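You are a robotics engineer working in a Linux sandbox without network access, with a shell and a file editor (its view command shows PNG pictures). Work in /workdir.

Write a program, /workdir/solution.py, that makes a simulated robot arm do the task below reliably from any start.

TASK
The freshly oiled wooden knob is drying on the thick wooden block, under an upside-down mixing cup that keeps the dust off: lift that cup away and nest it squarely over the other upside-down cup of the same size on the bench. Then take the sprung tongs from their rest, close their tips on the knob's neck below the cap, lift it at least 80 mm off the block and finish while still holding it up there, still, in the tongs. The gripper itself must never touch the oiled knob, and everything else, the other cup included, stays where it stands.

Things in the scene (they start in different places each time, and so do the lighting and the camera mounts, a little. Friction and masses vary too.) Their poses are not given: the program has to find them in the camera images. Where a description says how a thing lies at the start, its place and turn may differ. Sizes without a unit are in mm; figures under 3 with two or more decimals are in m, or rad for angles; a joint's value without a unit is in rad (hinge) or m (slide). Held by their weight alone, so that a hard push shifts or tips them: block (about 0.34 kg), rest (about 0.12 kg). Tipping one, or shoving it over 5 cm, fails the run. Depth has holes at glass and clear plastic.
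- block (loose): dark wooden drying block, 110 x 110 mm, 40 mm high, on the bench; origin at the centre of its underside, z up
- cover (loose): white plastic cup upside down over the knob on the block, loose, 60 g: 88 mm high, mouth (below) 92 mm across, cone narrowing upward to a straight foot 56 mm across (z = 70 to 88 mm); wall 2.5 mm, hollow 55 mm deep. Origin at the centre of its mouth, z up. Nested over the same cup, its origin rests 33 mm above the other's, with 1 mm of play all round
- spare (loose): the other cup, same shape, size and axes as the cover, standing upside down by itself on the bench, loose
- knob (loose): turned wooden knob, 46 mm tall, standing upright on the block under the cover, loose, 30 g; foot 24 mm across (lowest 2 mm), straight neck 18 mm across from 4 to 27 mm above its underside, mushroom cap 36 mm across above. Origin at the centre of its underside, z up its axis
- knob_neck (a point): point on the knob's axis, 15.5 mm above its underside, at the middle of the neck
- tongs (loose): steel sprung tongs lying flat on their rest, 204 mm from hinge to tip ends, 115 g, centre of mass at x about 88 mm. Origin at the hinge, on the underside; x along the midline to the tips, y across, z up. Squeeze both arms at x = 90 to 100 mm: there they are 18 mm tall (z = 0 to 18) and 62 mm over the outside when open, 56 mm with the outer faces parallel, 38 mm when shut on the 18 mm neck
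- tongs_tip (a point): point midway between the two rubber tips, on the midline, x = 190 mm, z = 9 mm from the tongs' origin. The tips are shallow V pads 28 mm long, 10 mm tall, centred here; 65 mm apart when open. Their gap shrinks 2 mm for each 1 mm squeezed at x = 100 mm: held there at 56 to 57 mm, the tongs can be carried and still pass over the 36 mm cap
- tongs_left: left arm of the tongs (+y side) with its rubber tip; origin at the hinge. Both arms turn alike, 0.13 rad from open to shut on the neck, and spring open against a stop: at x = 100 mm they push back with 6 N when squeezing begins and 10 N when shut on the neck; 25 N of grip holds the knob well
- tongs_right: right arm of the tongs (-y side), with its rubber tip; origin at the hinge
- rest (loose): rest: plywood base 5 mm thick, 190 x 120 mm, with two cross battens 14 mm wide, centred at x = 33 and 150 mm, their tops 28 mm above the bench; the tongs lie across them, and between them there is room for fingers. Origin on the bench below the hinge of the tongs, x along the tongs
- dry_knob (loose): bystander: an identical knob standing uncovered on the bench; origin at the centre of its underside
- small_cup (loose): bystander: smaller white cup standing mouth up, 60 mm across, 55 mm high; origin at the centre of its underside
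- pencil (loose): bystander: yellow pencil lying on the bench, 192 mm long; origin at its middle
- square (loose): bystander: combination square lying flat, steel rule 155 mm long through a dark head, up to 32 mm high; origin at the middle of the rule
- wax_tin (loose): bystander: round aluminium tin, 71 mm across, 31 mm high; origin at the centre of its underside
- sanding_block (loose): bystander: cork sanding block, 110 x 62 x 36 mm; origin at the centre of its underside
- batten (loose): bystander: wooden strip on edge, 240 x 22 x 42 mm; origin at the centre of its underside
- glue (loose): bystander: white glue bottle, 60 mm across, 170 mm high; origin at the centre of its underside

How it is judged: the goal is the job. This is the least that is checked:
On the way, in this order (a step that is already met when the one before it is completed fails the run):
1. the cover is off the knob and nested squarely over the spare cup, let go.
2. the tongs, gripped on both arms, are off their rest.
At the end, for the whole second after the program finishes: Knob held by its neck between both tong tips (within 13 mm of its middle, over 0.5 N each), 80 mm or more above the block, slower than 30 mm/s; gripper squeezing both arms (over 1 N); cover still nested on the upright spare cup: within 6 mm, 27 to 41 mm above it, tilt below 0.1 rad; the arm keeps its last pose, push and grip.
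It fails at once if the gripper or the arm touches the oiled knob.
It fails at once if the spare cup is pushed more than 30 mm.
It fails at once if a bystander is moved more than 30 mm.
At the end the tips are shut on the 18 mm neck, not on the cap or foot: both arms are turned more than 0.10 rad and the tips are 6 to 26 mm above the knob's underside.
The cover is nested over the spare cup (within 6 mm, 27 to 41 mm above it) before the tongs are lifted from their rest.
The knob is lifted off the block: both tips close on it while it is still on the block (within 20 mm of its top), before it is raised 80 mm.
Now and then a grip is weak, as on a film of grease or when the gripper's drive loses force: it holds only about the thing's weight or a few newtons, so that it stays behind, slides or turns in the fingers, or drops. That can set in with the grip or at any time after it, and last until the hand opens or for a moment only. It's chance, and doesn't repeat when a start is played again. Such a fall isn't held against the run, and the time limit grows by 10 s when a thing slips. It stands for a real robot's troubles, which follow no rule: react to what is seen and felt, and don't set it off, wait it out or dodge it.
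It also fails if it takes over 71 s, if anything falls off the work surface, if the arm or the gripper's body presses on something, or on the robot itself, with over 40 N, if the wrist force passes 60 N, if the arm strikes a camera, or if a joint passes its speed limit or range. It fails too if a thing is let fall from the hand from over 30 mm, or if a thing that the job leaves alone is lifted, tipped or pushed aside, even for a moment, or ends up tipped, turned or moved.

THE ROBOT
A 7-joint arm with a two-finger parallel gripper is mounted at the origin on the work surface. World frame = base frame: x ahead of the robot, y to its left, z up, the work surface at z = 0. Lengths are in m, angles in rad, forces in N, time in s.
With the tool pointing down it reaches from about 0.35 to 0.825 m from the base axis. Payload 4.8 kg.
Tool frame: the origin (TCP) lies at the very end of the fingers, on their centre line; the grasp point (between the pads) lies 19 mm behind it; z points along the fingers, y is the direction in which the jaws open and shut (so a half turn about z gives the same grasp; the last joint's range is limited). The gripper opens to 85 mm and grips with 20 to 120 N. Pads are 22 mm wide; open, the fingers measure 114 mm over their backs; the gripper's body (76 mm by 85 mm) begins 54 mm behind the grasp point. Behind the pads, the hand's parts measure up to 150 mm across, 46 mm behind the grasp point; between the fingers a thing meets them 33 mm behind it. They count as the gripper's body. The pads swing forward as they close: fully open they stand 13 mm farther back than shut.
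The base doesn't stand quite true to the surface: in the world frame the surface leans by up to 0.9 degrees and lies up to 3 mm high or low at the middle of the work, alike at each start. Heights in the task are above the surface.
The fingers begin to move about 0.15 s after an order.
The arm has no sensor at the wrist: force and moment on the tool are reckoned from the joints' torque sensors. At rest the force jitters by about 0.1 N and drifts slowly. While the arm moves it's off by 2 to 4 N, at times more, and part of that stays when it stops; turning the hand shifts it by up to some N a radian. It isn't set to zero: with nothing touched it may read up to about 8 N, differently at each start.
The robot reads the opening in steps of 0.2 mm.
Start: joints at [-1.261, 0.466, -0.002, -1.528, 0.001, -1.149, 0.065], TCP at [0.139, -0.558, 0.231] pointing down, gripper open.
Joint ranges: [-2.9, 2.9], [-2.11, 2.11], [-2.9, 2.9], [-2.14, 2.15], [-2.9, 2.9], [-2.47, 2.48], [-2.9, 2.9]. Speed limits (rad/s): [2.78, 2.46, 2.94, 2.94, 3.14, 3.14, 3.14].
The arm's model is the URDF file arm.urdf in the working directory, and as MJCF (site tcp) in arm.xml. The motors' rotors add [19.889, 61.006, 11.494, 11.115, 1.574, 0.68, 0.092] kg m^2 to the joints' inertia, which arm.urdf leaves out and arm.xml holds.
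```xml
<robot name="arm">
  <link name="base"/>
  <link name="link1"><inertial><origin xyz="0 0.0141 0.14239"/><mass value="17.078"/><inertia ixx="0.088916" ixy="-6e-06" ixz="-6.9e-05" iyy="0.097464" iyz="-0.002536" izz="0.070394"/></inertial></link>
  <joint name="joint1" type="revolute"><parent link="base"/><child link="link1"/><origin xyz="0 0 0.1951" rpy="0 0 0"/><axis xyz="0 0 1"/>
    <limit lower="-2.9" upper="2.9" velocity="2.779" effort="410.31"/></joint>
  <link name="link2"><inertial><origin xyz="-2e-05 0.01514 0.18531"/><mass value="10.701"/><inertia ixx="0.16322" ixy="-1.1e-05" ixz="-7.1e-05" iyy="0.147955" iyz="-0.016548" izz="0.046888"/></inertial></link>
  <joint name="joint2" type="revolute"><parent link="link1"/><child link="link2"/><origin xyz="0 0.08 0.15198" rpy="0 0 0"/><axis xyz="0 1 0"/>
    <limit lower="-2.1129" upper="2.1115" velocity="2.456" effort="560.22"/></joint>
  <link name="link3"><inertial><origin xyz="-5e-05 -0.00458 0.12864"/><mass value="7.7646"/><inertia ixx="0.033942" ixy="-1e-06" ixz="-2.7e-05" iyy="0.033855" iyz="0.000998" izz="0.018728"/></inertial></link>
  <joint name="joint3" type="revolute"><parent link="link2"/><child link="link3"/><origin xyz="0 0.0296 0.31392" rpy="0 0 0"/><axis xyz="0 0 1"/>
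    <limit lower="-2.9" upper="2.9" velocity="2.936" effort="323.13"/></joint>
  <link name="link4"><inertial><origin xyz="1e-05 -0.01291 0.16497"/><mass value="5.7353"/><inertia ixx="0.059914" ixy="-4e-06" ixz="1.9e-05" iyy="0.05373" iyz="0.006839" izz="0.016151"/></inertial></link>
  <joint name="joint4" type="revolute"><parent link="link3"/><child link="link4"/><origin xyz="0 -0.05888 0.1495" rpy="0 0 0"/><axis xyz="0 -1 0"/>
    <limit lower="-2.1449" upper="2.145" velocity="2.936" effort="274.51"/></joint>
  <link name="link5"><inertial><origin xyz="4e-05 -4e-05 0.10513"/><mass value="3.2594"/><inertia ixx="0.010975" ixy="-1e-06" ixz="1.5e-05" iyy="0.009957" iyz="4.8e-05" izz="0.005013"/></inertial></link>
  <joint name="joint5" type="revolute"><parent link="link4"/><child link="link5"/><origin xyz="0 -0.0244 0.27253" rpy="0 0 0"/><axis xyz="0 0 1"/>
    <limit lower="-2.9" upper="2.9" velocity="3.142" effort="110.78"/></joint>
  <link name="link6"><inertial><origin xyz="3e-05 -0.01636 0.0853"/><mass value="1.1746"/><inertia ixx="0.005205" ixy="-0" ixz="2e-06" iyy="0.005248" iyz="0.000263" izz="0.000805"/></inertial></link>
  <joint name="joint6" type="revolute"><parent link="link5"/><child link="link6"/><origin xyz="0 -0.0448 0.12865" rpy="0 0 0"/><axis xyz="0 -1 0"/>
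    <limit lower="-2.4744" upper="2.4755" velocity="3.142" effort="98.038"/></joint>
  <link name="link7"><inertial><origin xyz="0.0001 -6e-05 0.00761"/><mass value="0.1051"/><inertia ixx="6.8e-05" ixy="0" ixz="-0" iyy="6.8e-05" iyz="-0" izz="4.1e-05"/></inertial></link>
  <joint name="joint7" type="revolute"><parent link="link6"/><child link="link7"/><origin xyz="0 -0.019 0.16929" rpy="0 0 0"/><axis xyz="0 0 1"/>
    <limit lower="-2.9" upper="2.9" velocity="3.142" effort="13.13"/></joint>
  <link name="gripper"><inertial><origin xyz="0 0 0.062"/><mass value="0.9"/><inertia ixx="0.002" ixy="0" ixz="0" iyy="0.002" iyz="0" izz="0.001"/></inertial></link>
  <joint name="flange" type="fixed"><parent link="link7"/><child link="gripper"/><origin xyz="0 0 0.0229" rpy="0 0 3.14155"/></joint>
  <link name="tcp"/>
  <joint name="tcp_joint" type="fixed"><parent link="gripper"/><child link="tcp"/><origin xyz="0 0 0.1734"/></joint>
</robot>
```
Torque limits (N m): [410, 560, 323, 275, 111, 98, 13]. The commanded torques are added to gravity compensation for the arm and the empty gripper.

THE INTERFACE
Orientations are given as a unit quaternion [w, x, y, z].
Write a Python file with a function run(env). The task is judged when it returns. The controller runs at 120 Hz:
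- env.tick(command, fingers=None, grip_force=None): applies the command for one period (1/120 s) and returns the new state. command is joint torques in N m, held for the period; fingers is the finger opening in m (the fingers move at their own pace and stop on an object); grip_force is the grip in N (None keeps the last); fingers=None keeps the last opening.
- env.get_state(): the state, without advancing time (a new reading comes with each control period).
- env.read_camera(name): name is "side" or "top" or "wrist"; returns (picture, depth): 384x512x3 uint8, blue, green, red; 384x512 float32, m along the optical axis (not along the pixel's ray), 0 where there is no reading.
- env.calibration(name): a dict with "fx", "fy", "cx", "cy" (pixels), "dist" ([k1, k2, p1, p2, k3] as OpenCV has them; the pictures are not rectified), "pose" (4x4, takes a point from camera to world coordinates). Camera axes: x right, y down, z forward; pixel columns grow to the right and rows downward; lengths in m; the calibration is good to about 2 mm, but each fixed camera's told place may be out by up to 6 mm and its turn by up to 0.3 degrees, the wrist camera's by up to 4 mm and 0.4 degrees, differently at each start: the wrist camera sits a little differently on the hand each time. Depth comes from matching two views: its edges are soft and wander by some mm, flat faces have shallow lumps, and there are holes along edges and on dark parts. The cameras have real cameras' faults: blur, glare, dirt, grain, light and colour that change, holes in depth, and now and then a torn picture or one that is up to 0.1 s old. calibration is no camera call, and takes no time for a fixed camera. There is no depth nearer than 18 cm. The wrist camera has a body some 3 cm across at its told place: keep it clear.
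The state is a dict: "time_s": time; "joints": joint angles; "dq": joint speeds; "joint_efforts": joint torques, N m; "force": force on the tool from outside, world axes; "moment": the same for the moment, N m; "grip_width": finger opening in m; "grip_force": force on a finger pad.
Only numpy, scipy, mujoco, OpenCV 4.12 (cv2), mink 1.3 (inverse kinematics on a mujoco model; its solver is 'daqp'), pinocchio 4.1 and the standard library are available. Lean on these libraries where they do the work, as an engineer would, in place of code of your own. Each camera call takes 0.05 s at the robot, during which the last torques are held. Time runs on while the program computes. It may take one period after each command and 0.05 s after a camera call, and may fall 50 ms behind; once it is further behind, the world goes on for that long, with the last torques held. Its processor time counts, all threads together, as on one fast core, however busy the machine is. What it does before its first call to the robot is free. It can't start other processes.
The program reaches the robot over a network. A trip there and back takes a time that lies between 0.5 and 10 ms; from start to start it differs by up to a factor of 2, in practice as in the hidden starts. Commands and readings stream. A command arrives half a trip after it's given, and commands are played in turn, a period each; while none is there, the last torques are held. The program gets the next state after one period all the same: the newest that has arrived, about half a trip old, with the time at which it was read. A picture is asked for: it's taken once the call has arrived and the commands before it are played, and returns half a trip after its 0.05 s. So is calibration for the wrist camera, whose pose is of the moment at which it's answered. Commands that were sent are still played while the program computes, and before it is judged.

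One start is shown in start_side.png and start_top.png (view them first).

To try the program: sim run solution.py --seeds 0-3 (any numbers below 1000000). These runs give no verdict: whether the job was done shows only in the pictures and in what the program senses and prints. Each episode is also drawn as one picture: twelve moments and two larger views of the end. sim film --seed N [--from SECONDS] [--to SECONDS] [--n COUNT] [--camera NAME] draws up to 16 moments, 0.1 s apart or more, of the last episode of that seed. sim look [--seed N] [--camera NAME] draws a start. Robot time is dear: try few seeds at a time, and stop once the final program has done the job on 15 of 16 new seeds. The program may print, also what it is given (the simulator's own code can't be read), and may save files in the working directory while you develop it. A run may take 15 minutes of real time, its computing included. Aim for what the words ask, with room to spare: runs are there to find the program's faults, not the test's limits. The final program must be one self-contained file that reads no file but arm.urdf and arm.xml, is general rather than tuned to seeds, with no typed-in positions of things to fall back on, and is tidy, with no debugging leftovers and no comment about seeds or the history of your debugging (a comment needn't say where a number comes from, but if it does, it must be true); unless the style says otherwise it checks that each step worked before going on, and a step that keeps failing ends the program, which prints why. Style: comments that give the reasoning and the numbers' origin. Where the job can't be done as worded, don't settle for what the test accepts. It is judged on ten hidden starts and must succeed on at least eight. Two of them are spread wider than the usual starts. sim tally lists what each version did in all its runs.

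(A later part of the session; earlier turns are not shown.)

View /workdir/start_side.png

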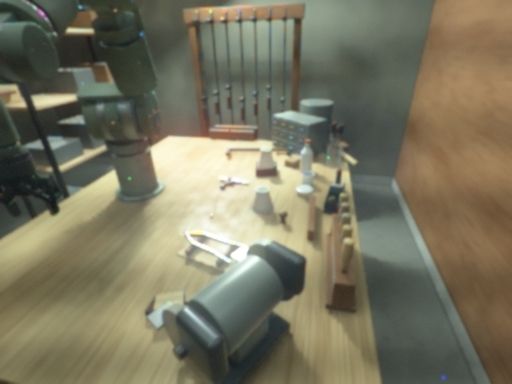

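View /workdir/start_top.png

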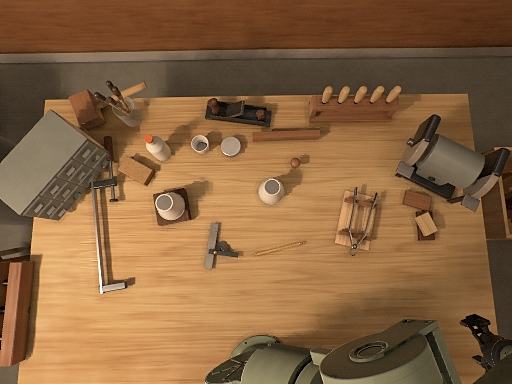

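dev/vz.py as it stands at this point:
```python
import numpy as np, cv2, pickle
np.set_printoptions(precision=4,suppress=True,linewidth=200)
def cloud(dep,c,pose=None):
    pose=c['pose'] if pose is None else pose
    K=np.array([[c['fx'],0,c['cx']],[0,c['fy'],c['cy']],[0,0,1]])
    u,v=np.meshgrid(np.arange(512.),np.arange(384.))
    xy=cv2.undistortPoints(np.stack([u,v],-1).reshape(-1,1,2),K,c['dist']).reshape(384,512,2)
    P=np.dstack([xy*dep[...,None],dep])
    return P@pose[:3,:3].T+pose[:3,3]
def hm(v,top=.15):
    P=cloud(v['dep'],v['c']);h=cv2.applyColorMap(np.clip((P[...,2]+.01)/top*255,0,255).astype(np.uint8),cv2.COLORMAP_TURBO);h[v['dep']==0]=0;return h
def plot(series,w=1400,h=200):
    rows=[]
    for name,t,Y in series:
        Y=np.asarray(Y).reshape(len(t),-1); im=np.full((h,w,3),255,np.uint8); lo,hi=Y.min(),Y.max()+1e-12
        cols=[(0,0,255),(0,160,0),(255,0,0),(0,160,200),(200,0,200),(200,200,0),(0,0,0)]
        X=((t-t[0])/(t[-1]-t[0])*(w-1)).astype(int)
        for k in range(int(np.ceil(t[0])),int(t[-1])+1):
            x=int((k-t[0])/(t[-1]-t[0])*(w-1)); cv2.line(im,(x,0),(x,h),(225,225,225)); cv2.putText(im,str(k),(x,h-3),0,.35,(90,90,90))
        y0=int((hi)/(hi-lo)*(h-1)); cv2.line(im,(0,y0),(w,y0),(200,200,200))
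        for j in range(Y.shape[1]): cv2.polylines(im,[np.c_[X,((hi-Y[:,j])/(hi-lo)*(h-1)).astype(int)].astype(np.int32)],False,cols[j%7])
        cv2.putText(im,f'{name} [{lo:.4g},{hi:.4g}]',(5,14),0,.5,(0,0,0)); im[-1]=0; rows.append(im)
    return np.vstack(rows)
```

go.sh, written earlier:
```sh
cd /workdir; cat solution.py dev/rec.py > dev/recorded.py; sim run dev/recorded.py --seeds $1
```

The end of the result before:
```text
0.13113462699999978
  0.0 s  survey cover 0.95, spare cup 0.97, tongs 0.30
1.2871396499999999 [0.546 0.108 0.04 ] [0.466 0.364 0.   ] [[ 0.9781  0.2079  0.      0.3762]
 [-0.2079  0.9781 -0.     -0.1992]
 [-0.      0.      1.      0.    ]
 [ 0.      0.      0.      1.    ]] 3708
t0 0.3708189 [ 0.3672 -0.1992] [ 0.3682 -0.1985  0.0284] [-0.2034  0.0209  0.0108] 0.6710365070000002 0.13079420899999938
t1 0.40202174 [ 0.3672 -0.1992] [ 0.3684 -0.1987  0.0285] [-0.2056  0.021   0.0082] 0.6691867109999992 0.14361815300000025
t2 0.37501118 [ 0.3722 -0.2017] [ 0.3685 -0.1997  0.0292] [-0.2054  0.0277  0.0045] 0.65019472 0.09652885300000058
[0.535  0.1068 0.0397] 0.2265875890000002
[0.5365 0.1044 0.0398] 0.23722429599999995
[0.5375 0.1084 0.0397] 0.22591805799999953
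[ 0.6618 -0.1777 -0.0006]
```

```bash
cd /workdir; bash dev/go.sh 0-1
```

```text
seed 0: ran (1.92 s, 0.26 s of it while the program computed)
  peaks (forces smoothed over 0.04 s; joint_speed as a share of its limit): {'wrist_N': 0.06, 'joint_speed': 0.0}
  printed:
      0.0 s  survey cover 0.96, spare cup 0.96, tongs 0.30
      0.0 s  stopped: no clear way across the bench
    log data/r757030.pkl
seed 1: ran (28.22 s, 0.28 s of it while the program computed)
  peaks (forces smoothed over 0.04 s; joint_speed as a share of its limit): {'wrist_N': 23.81, 'joint_speed': 0.77}
  printed:
      0.0 s  survey cover 0.95, spare cup 0.92, tongs 0.26
      mount correction [ 3.05 -1.08 -0.66  1.69  1.35  3.03 -3.65 -5.35 -1.08] cost 0.66
       spare [[712.36, 9.14, 88.02], [712.35, 9.04, 87.99]]
       cover [[448.62, 321.9, 127.99], [448.69, 321.97, 128.06]]
      9.2 s  cover gripped 0.0550 28.8
     11.7 s  over spare 0.0548 31.9
     13.5 s  seated at 0.5
     15.2 s  nested [ 0.1 -0.4 33. ]
     16.5 s  knob [-4.8 -1.3  0.2]
     18.2 s  tongs 0.32 [ 0.4645 -0.2438  0.0281] [0.38  0.02  0.008]
     20.1 s  tongs gripped 0.0563 9.5
     21.2 s  pinch yaw 0.63 merit 0.030
     25.1 s  knob gripped 0.0369 40.0
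     26.6 s  lifted 0.0369 40.0
    log data/r023770.pkl
seed 0 drawn, picture: /workdir/pics/film_4_0.png
seed 1 drawn, picture: /workdir/pics/film_4_1.png
2 run
```

```bash
cd /workdir; cat > dev/show.py <<'E'
import sys; sys.path.insert(0,'dev')
from vz import *
S,shots,cal,job=pickle.load(open(f'data/r{sys.argv[1]}.pkl','rb'))
t=np.array([s[0]['time_s'] for s in S]);g=lambda k:np.array([s[0][k] for s in S])
a,b=(float(sys.argv[2]),float(sys.argv[3])) if len(sys.argv)>2 else (0,99)
k=(t>=a)&(t<=b);Q=np.array([s[4] for s in S]);e=Q-g('joints')
cv2.imwrite('m2.png',plot([('err',t[k][:-1],(np.roll(Q,-1,0)-g('joints'))[k][:-1]),('dq',t[k],g('dq')[k]),('F',t[k],g('force')[k]),('M',t[k],g('moment')[k]),('w',t[k],g('grip_width')[k]),('gf',t[k],g('grip_force')[k])],h=170))
ims=[]
for n,(im,dep),st,mount,bench in shots:
    if n!='wrist' or not a<=st['time_s']<=b: continue
    d=cv2.applyColorMap(np.clip((dep-.17)/.2*255,0,255).astype(np.uint8),cv2.COLORMAP_TURBO);d[dep==0]=0
    im=im.copy();cv2.putText(im,'%.1f'%st['time_s'],(5,20),0,.7,(0,0,255),2);ims.append(np.hstack([im,d]))
if len(ims)%2: ims.append(ims[0]*0)
if ims: cv2.imwrite('m.png',np.vstack([np.hstack(ims[i:i+2]) for i in range(0,len(ims),2)]))
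E
python dev/show.py 023770 9 30
```

View /workdir/m.png

View /workdir/m2.png

View /workdir/pics/film_4_1.png

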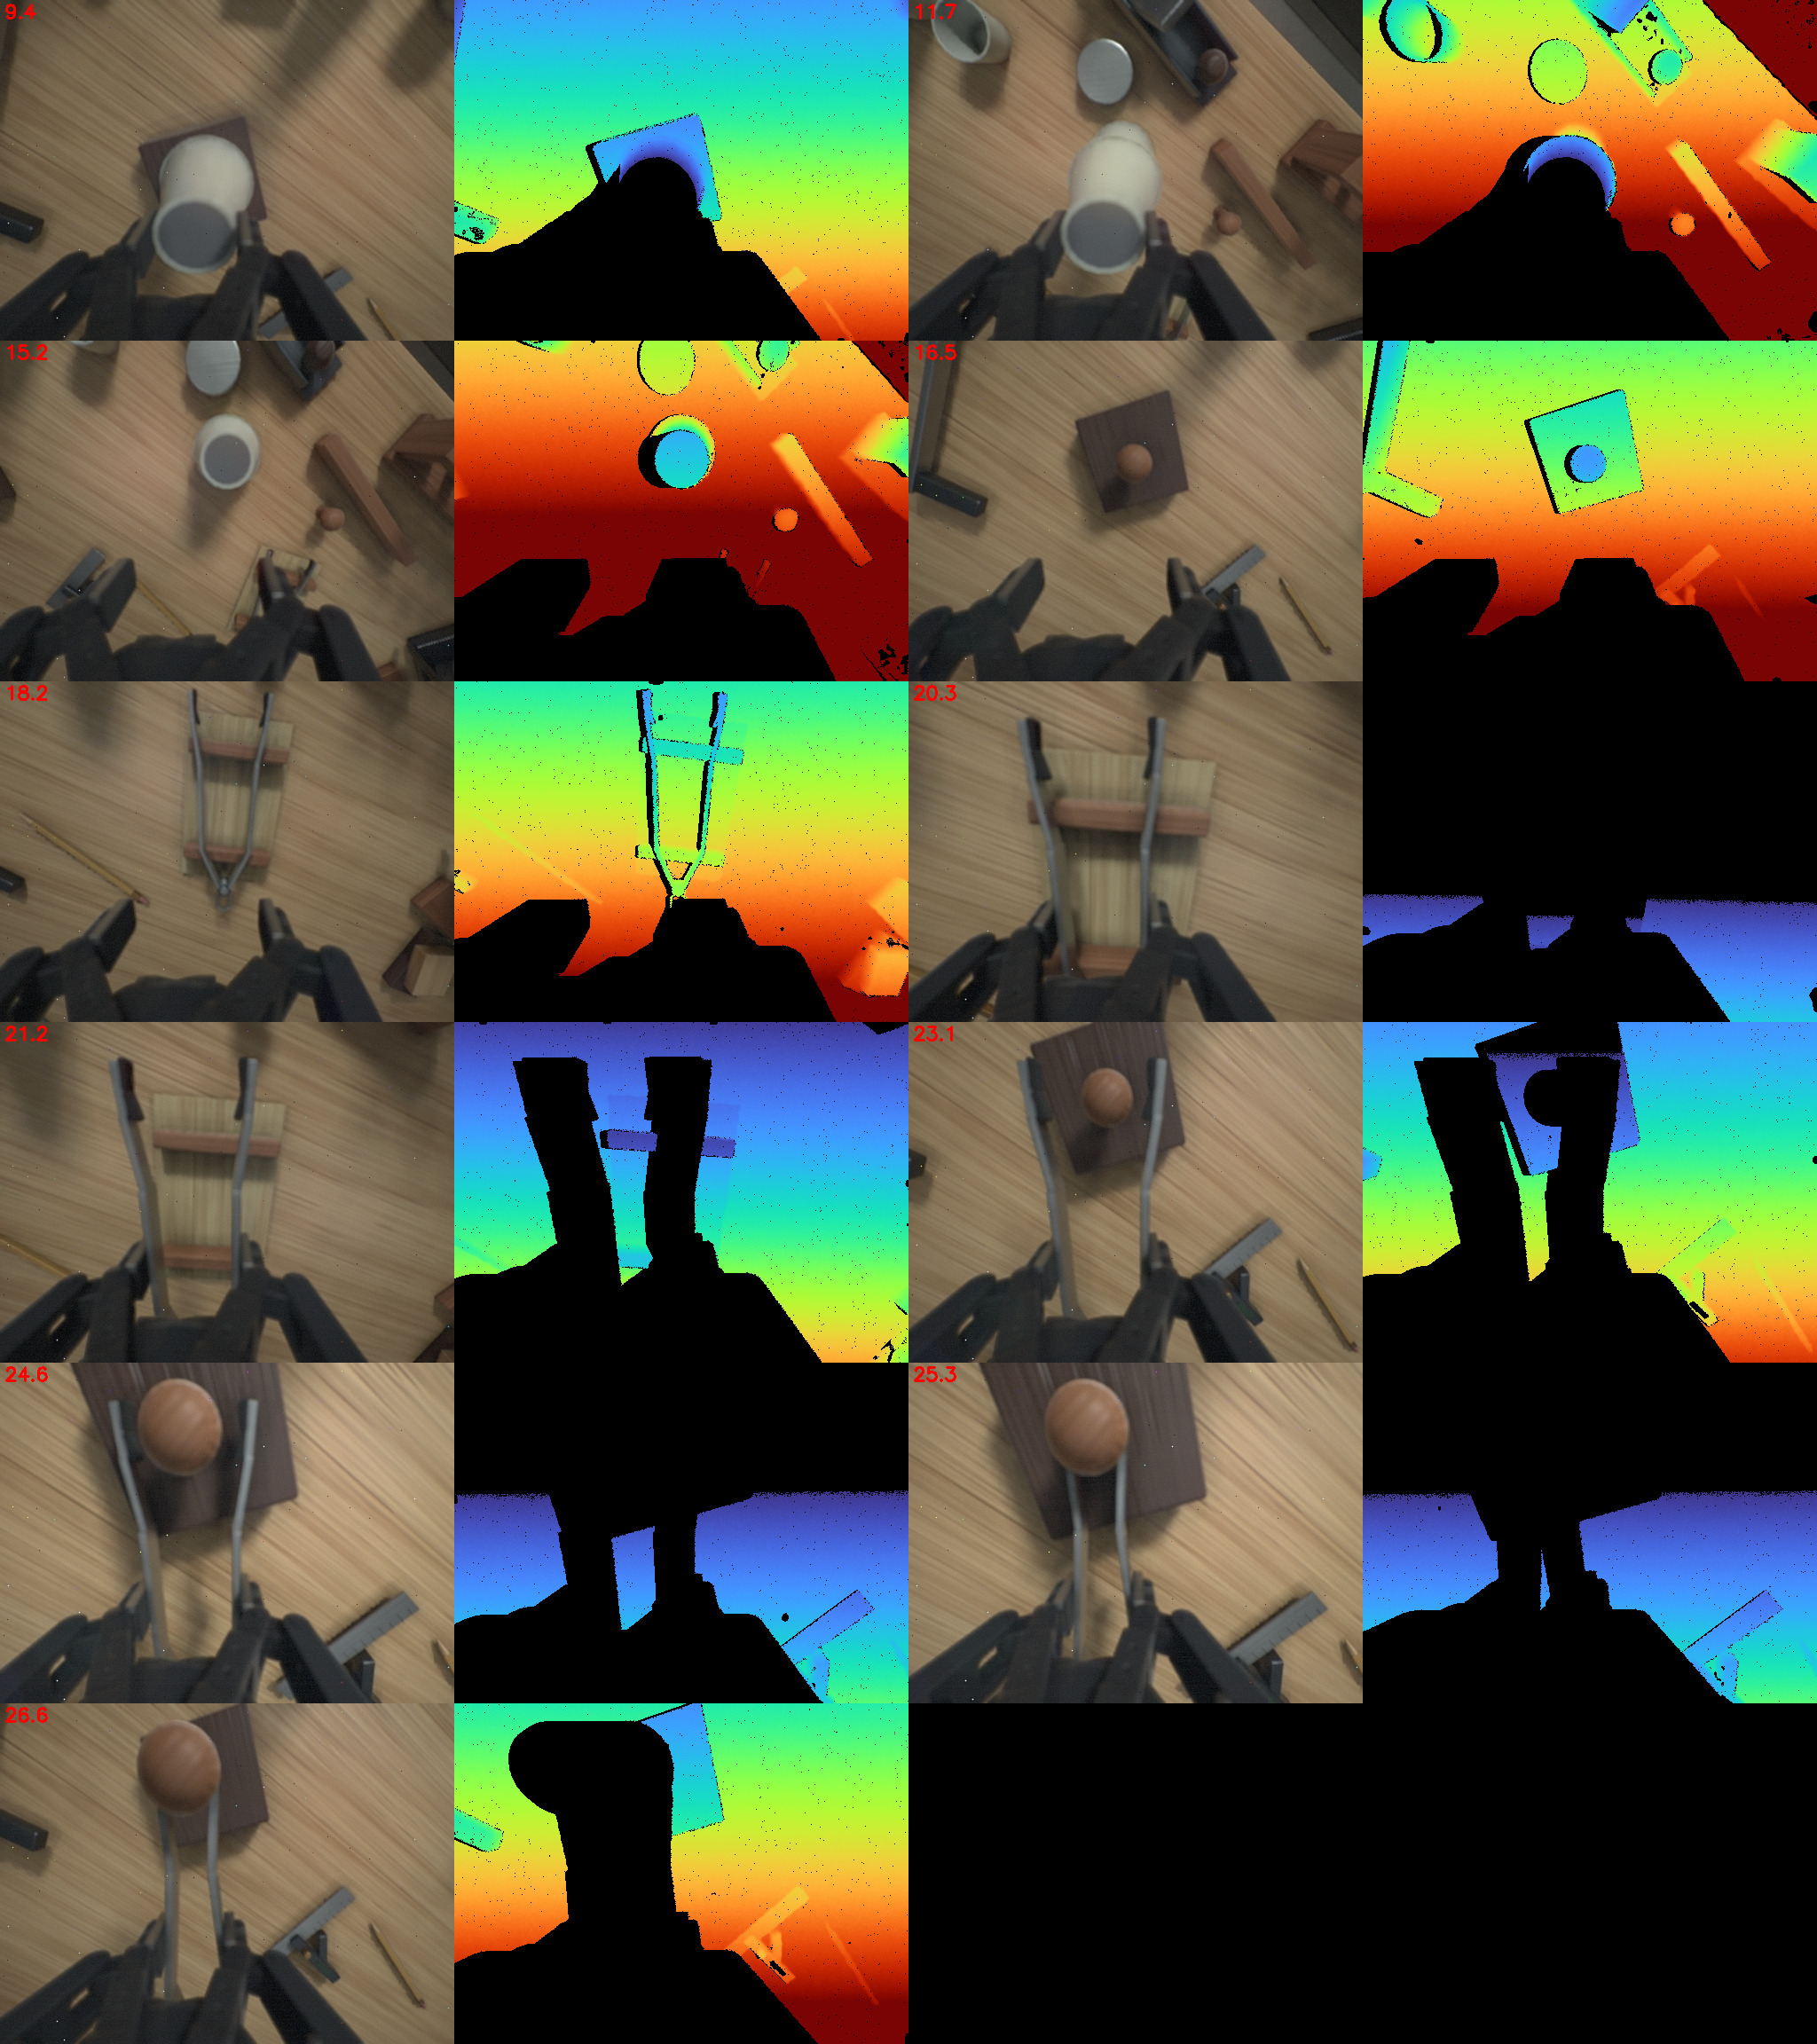

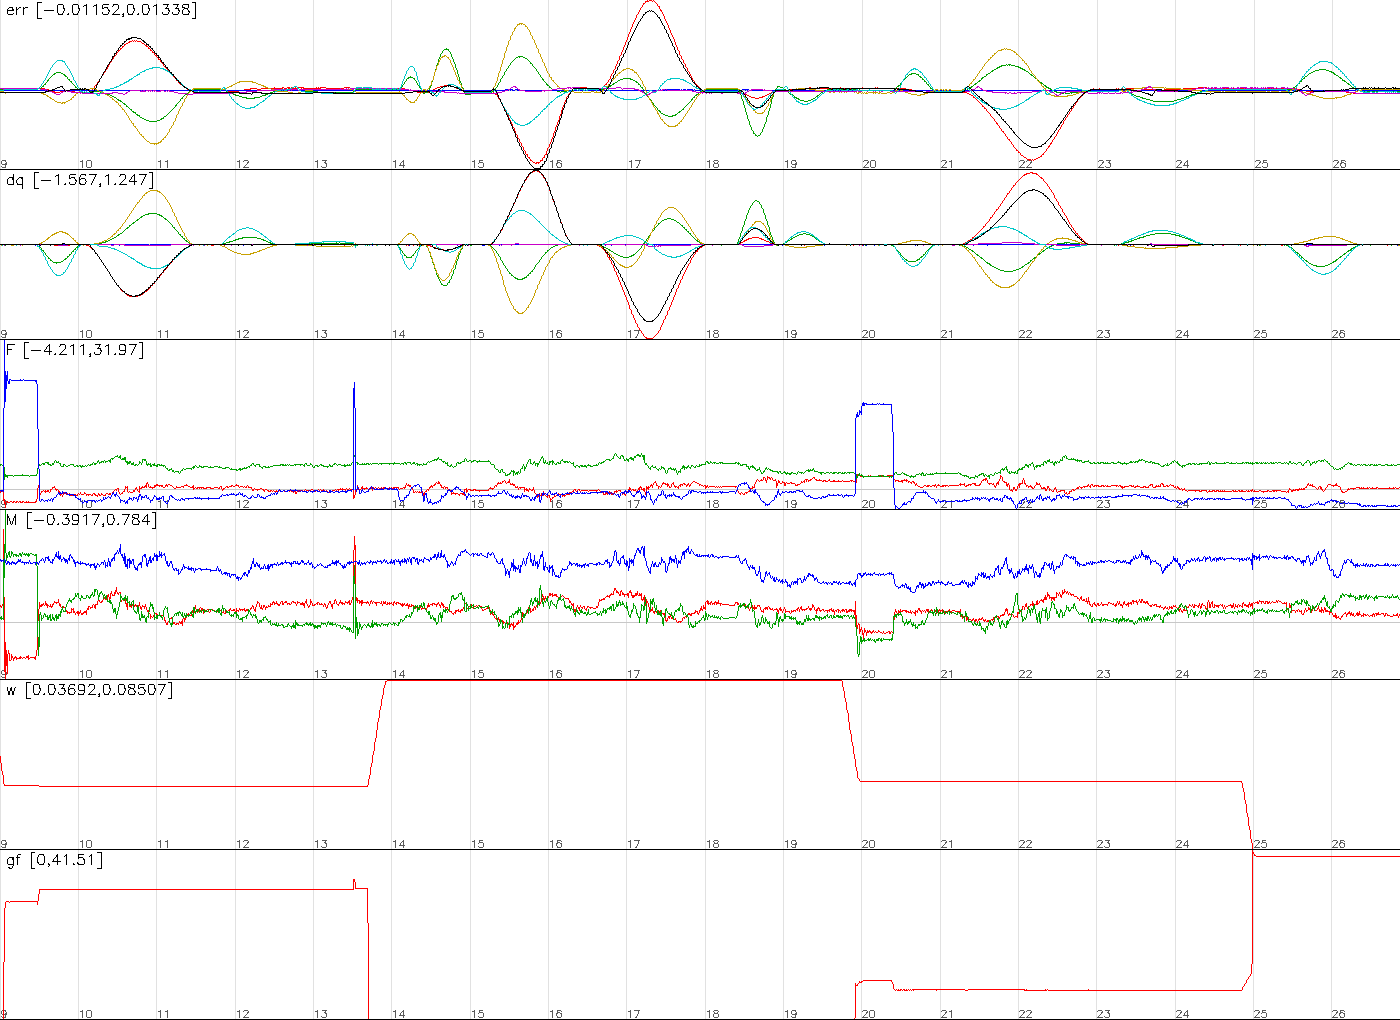

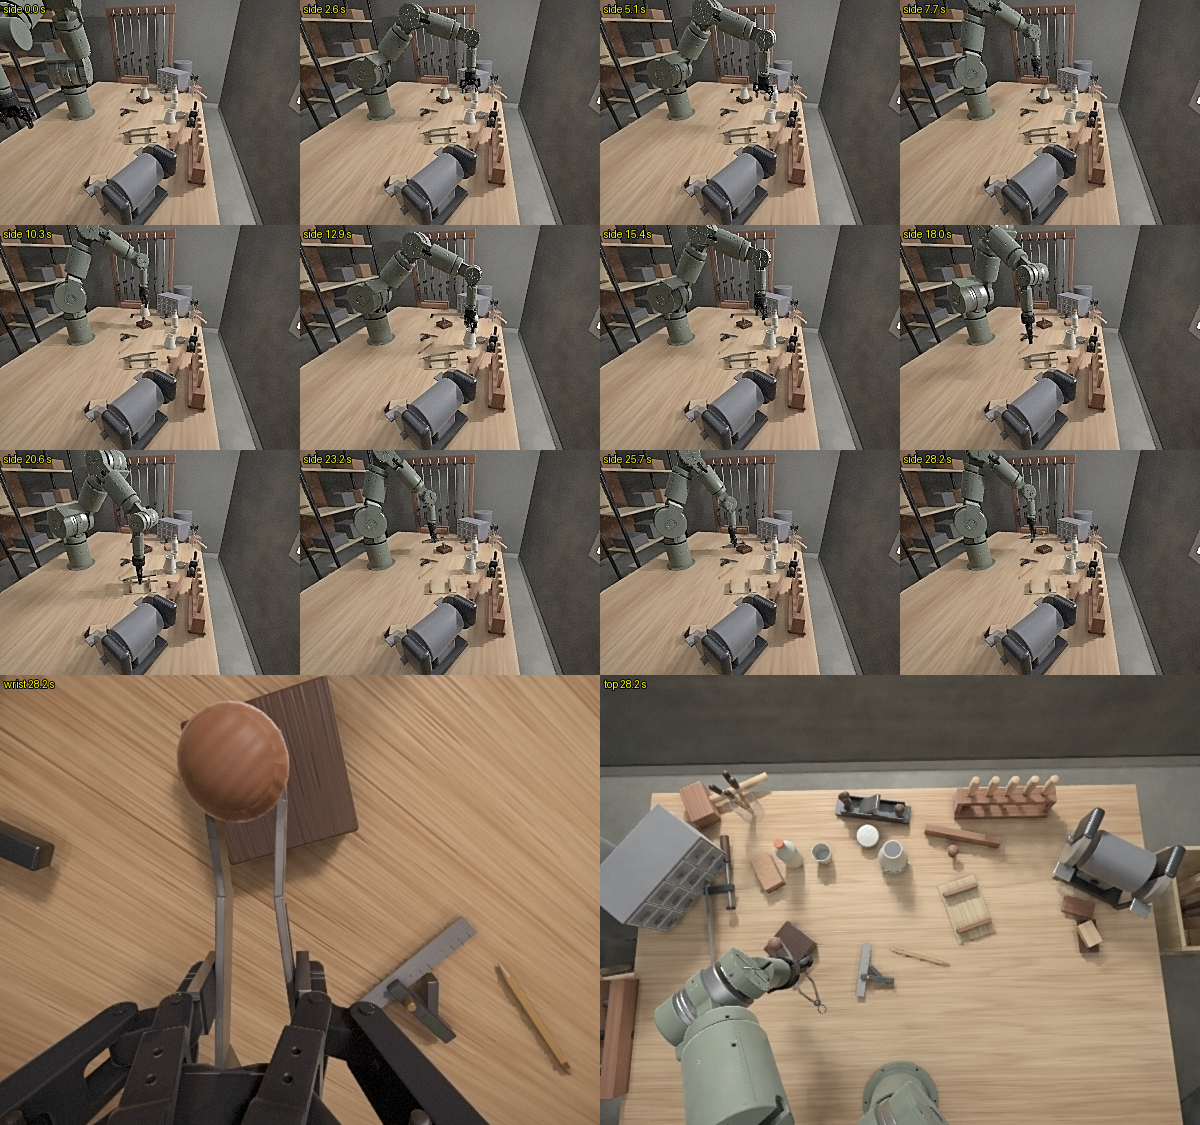

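```bash
cd /workdir; cat > dev/t2.py <<'E'
import sys,pickle; sys.path.insert(0,'.');sys.path.insert(0,'dev')
from vz import *
ims=[]
for r in sys.argv[1:]:
    S,shots,cal,job=pickle.load(open(f'data/r{r}.pkl','rb'));C=job['columns'];print(C[C[:,2]>.3])
    im=np.zeros((700,1100,3),np.uint8);col=cv2.applyColorMap(np.clip(C[:,2]/.3*255,0,255).astype(np.uint8)[:,None],cv2.COLORMAP_TURBO)[:,0]
    for c,k in zip(C,col): cv2.circle(im,(int(550-700*c[1]),int(700-700*c[0])),3,k.tolist(),-1)
    ims.append(im)
cv2.imwrite('m.png',np.vstack(ims))
E
python dev/t2.py 757030 023770 | head -40
cat > dev/t3.py <<'E'
import sys,pickle; sys.path.insert(0,'.');sys.path.insert(0,'dev')
from vz import *
S,shots,cal,job=pickle.load(open('data/r023770.pkl','rb'))
ims=[]
for n,(im,dep),st,m,b in shots:
    if n=='wrist' and (21<st['time_s']<24 or st['time_s']>26):
        k=6;I=cv2.resize(cv2.convertScaleAbs(im[:260,90:310],alpha=1.8),None,fx=3,fy=3,interpolation=cv2.INTER_CUBIC);M=cv2.resize((dep[:260,90:310]==0).astype(np.uint8),None,fx=3,fy=3,interpolation=0)
        I[cv2.morphologyEx(M,cv2.MORPH_GRADIENT,np.ones((2,2)))>0]=(0,255,0);ims.append(I)
cv2.imwrite('m2.png',np.hstack(ims))
E
python dev/t3.py
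```

View /workdir/m.png

View /workdir/m2.png

```text
[[ 0.222  -0.08    0.6695]
 [ 0.222  -0.072   0.6584]
 [ 0.222  -0.064   0.6509]
 [ 0.23   -0.096   0.6704]
 [ 0.23   -0.088   0.6907]
 [ 0.23   -0.08    0.6907]
 [ 0.23   -0.072   0.774 ]
 [ 0.23   -0.064   0.774 ]
 [ 0.238  -0.104   0.681 ]
 [ 0.238  -0.096   0.7896]
 [ 0.238  -0.088   0.7896]
 [ 0.238  -0.08    0.795 ]
 [ 0.238  -0.072   0.7932]
 [ 0.238  -0.064   0.774 ]
 [ 0.246  -0.184   0.8032]
 [ 0.246  -0.176   0.8151]
 [ 0.246  -0.168   0.8201]
 [ 0.246  -0.16    0.8242]
 [ 0.246  -0.152   0.825 ]
 [ 0.246  -0.144   0.8269]
 [ 0.246  -0.136   0.8277]
 [ 0.246  -0.128   0.828 ]
 [ 0.246  -0.12    0.828 ]
 [ 0.246  -0.112   0.8214]
 [ 0.246  -0.104   0.8214]
 [ 0.246  -0.096   0.8153]
 [ 0.246  -0.088   0.7896]
 [ 0.246  -0.08    0.795 ]
 [ 0.246  -0.072   0.7932]
 [ 0.254  -0.216   0.7527]
 [ 0.254  -0.208   0.7478]
 [ 0.254  -0.2     0.7716]
 [ 0.254  -0.192   0.7949]
 [ 0.254  -0.184   0.8071]
 [ 0.254  -0.176   0.8151]
 [ 0.254  -0.168   0.8201]
 [ 0.254  -0.16    0.8242]
 [ 0.254  -0.152   0.8258]
 [ 0.254  -0.144   0.8275]
 [ 0.254  -0.136   0.8277]
```

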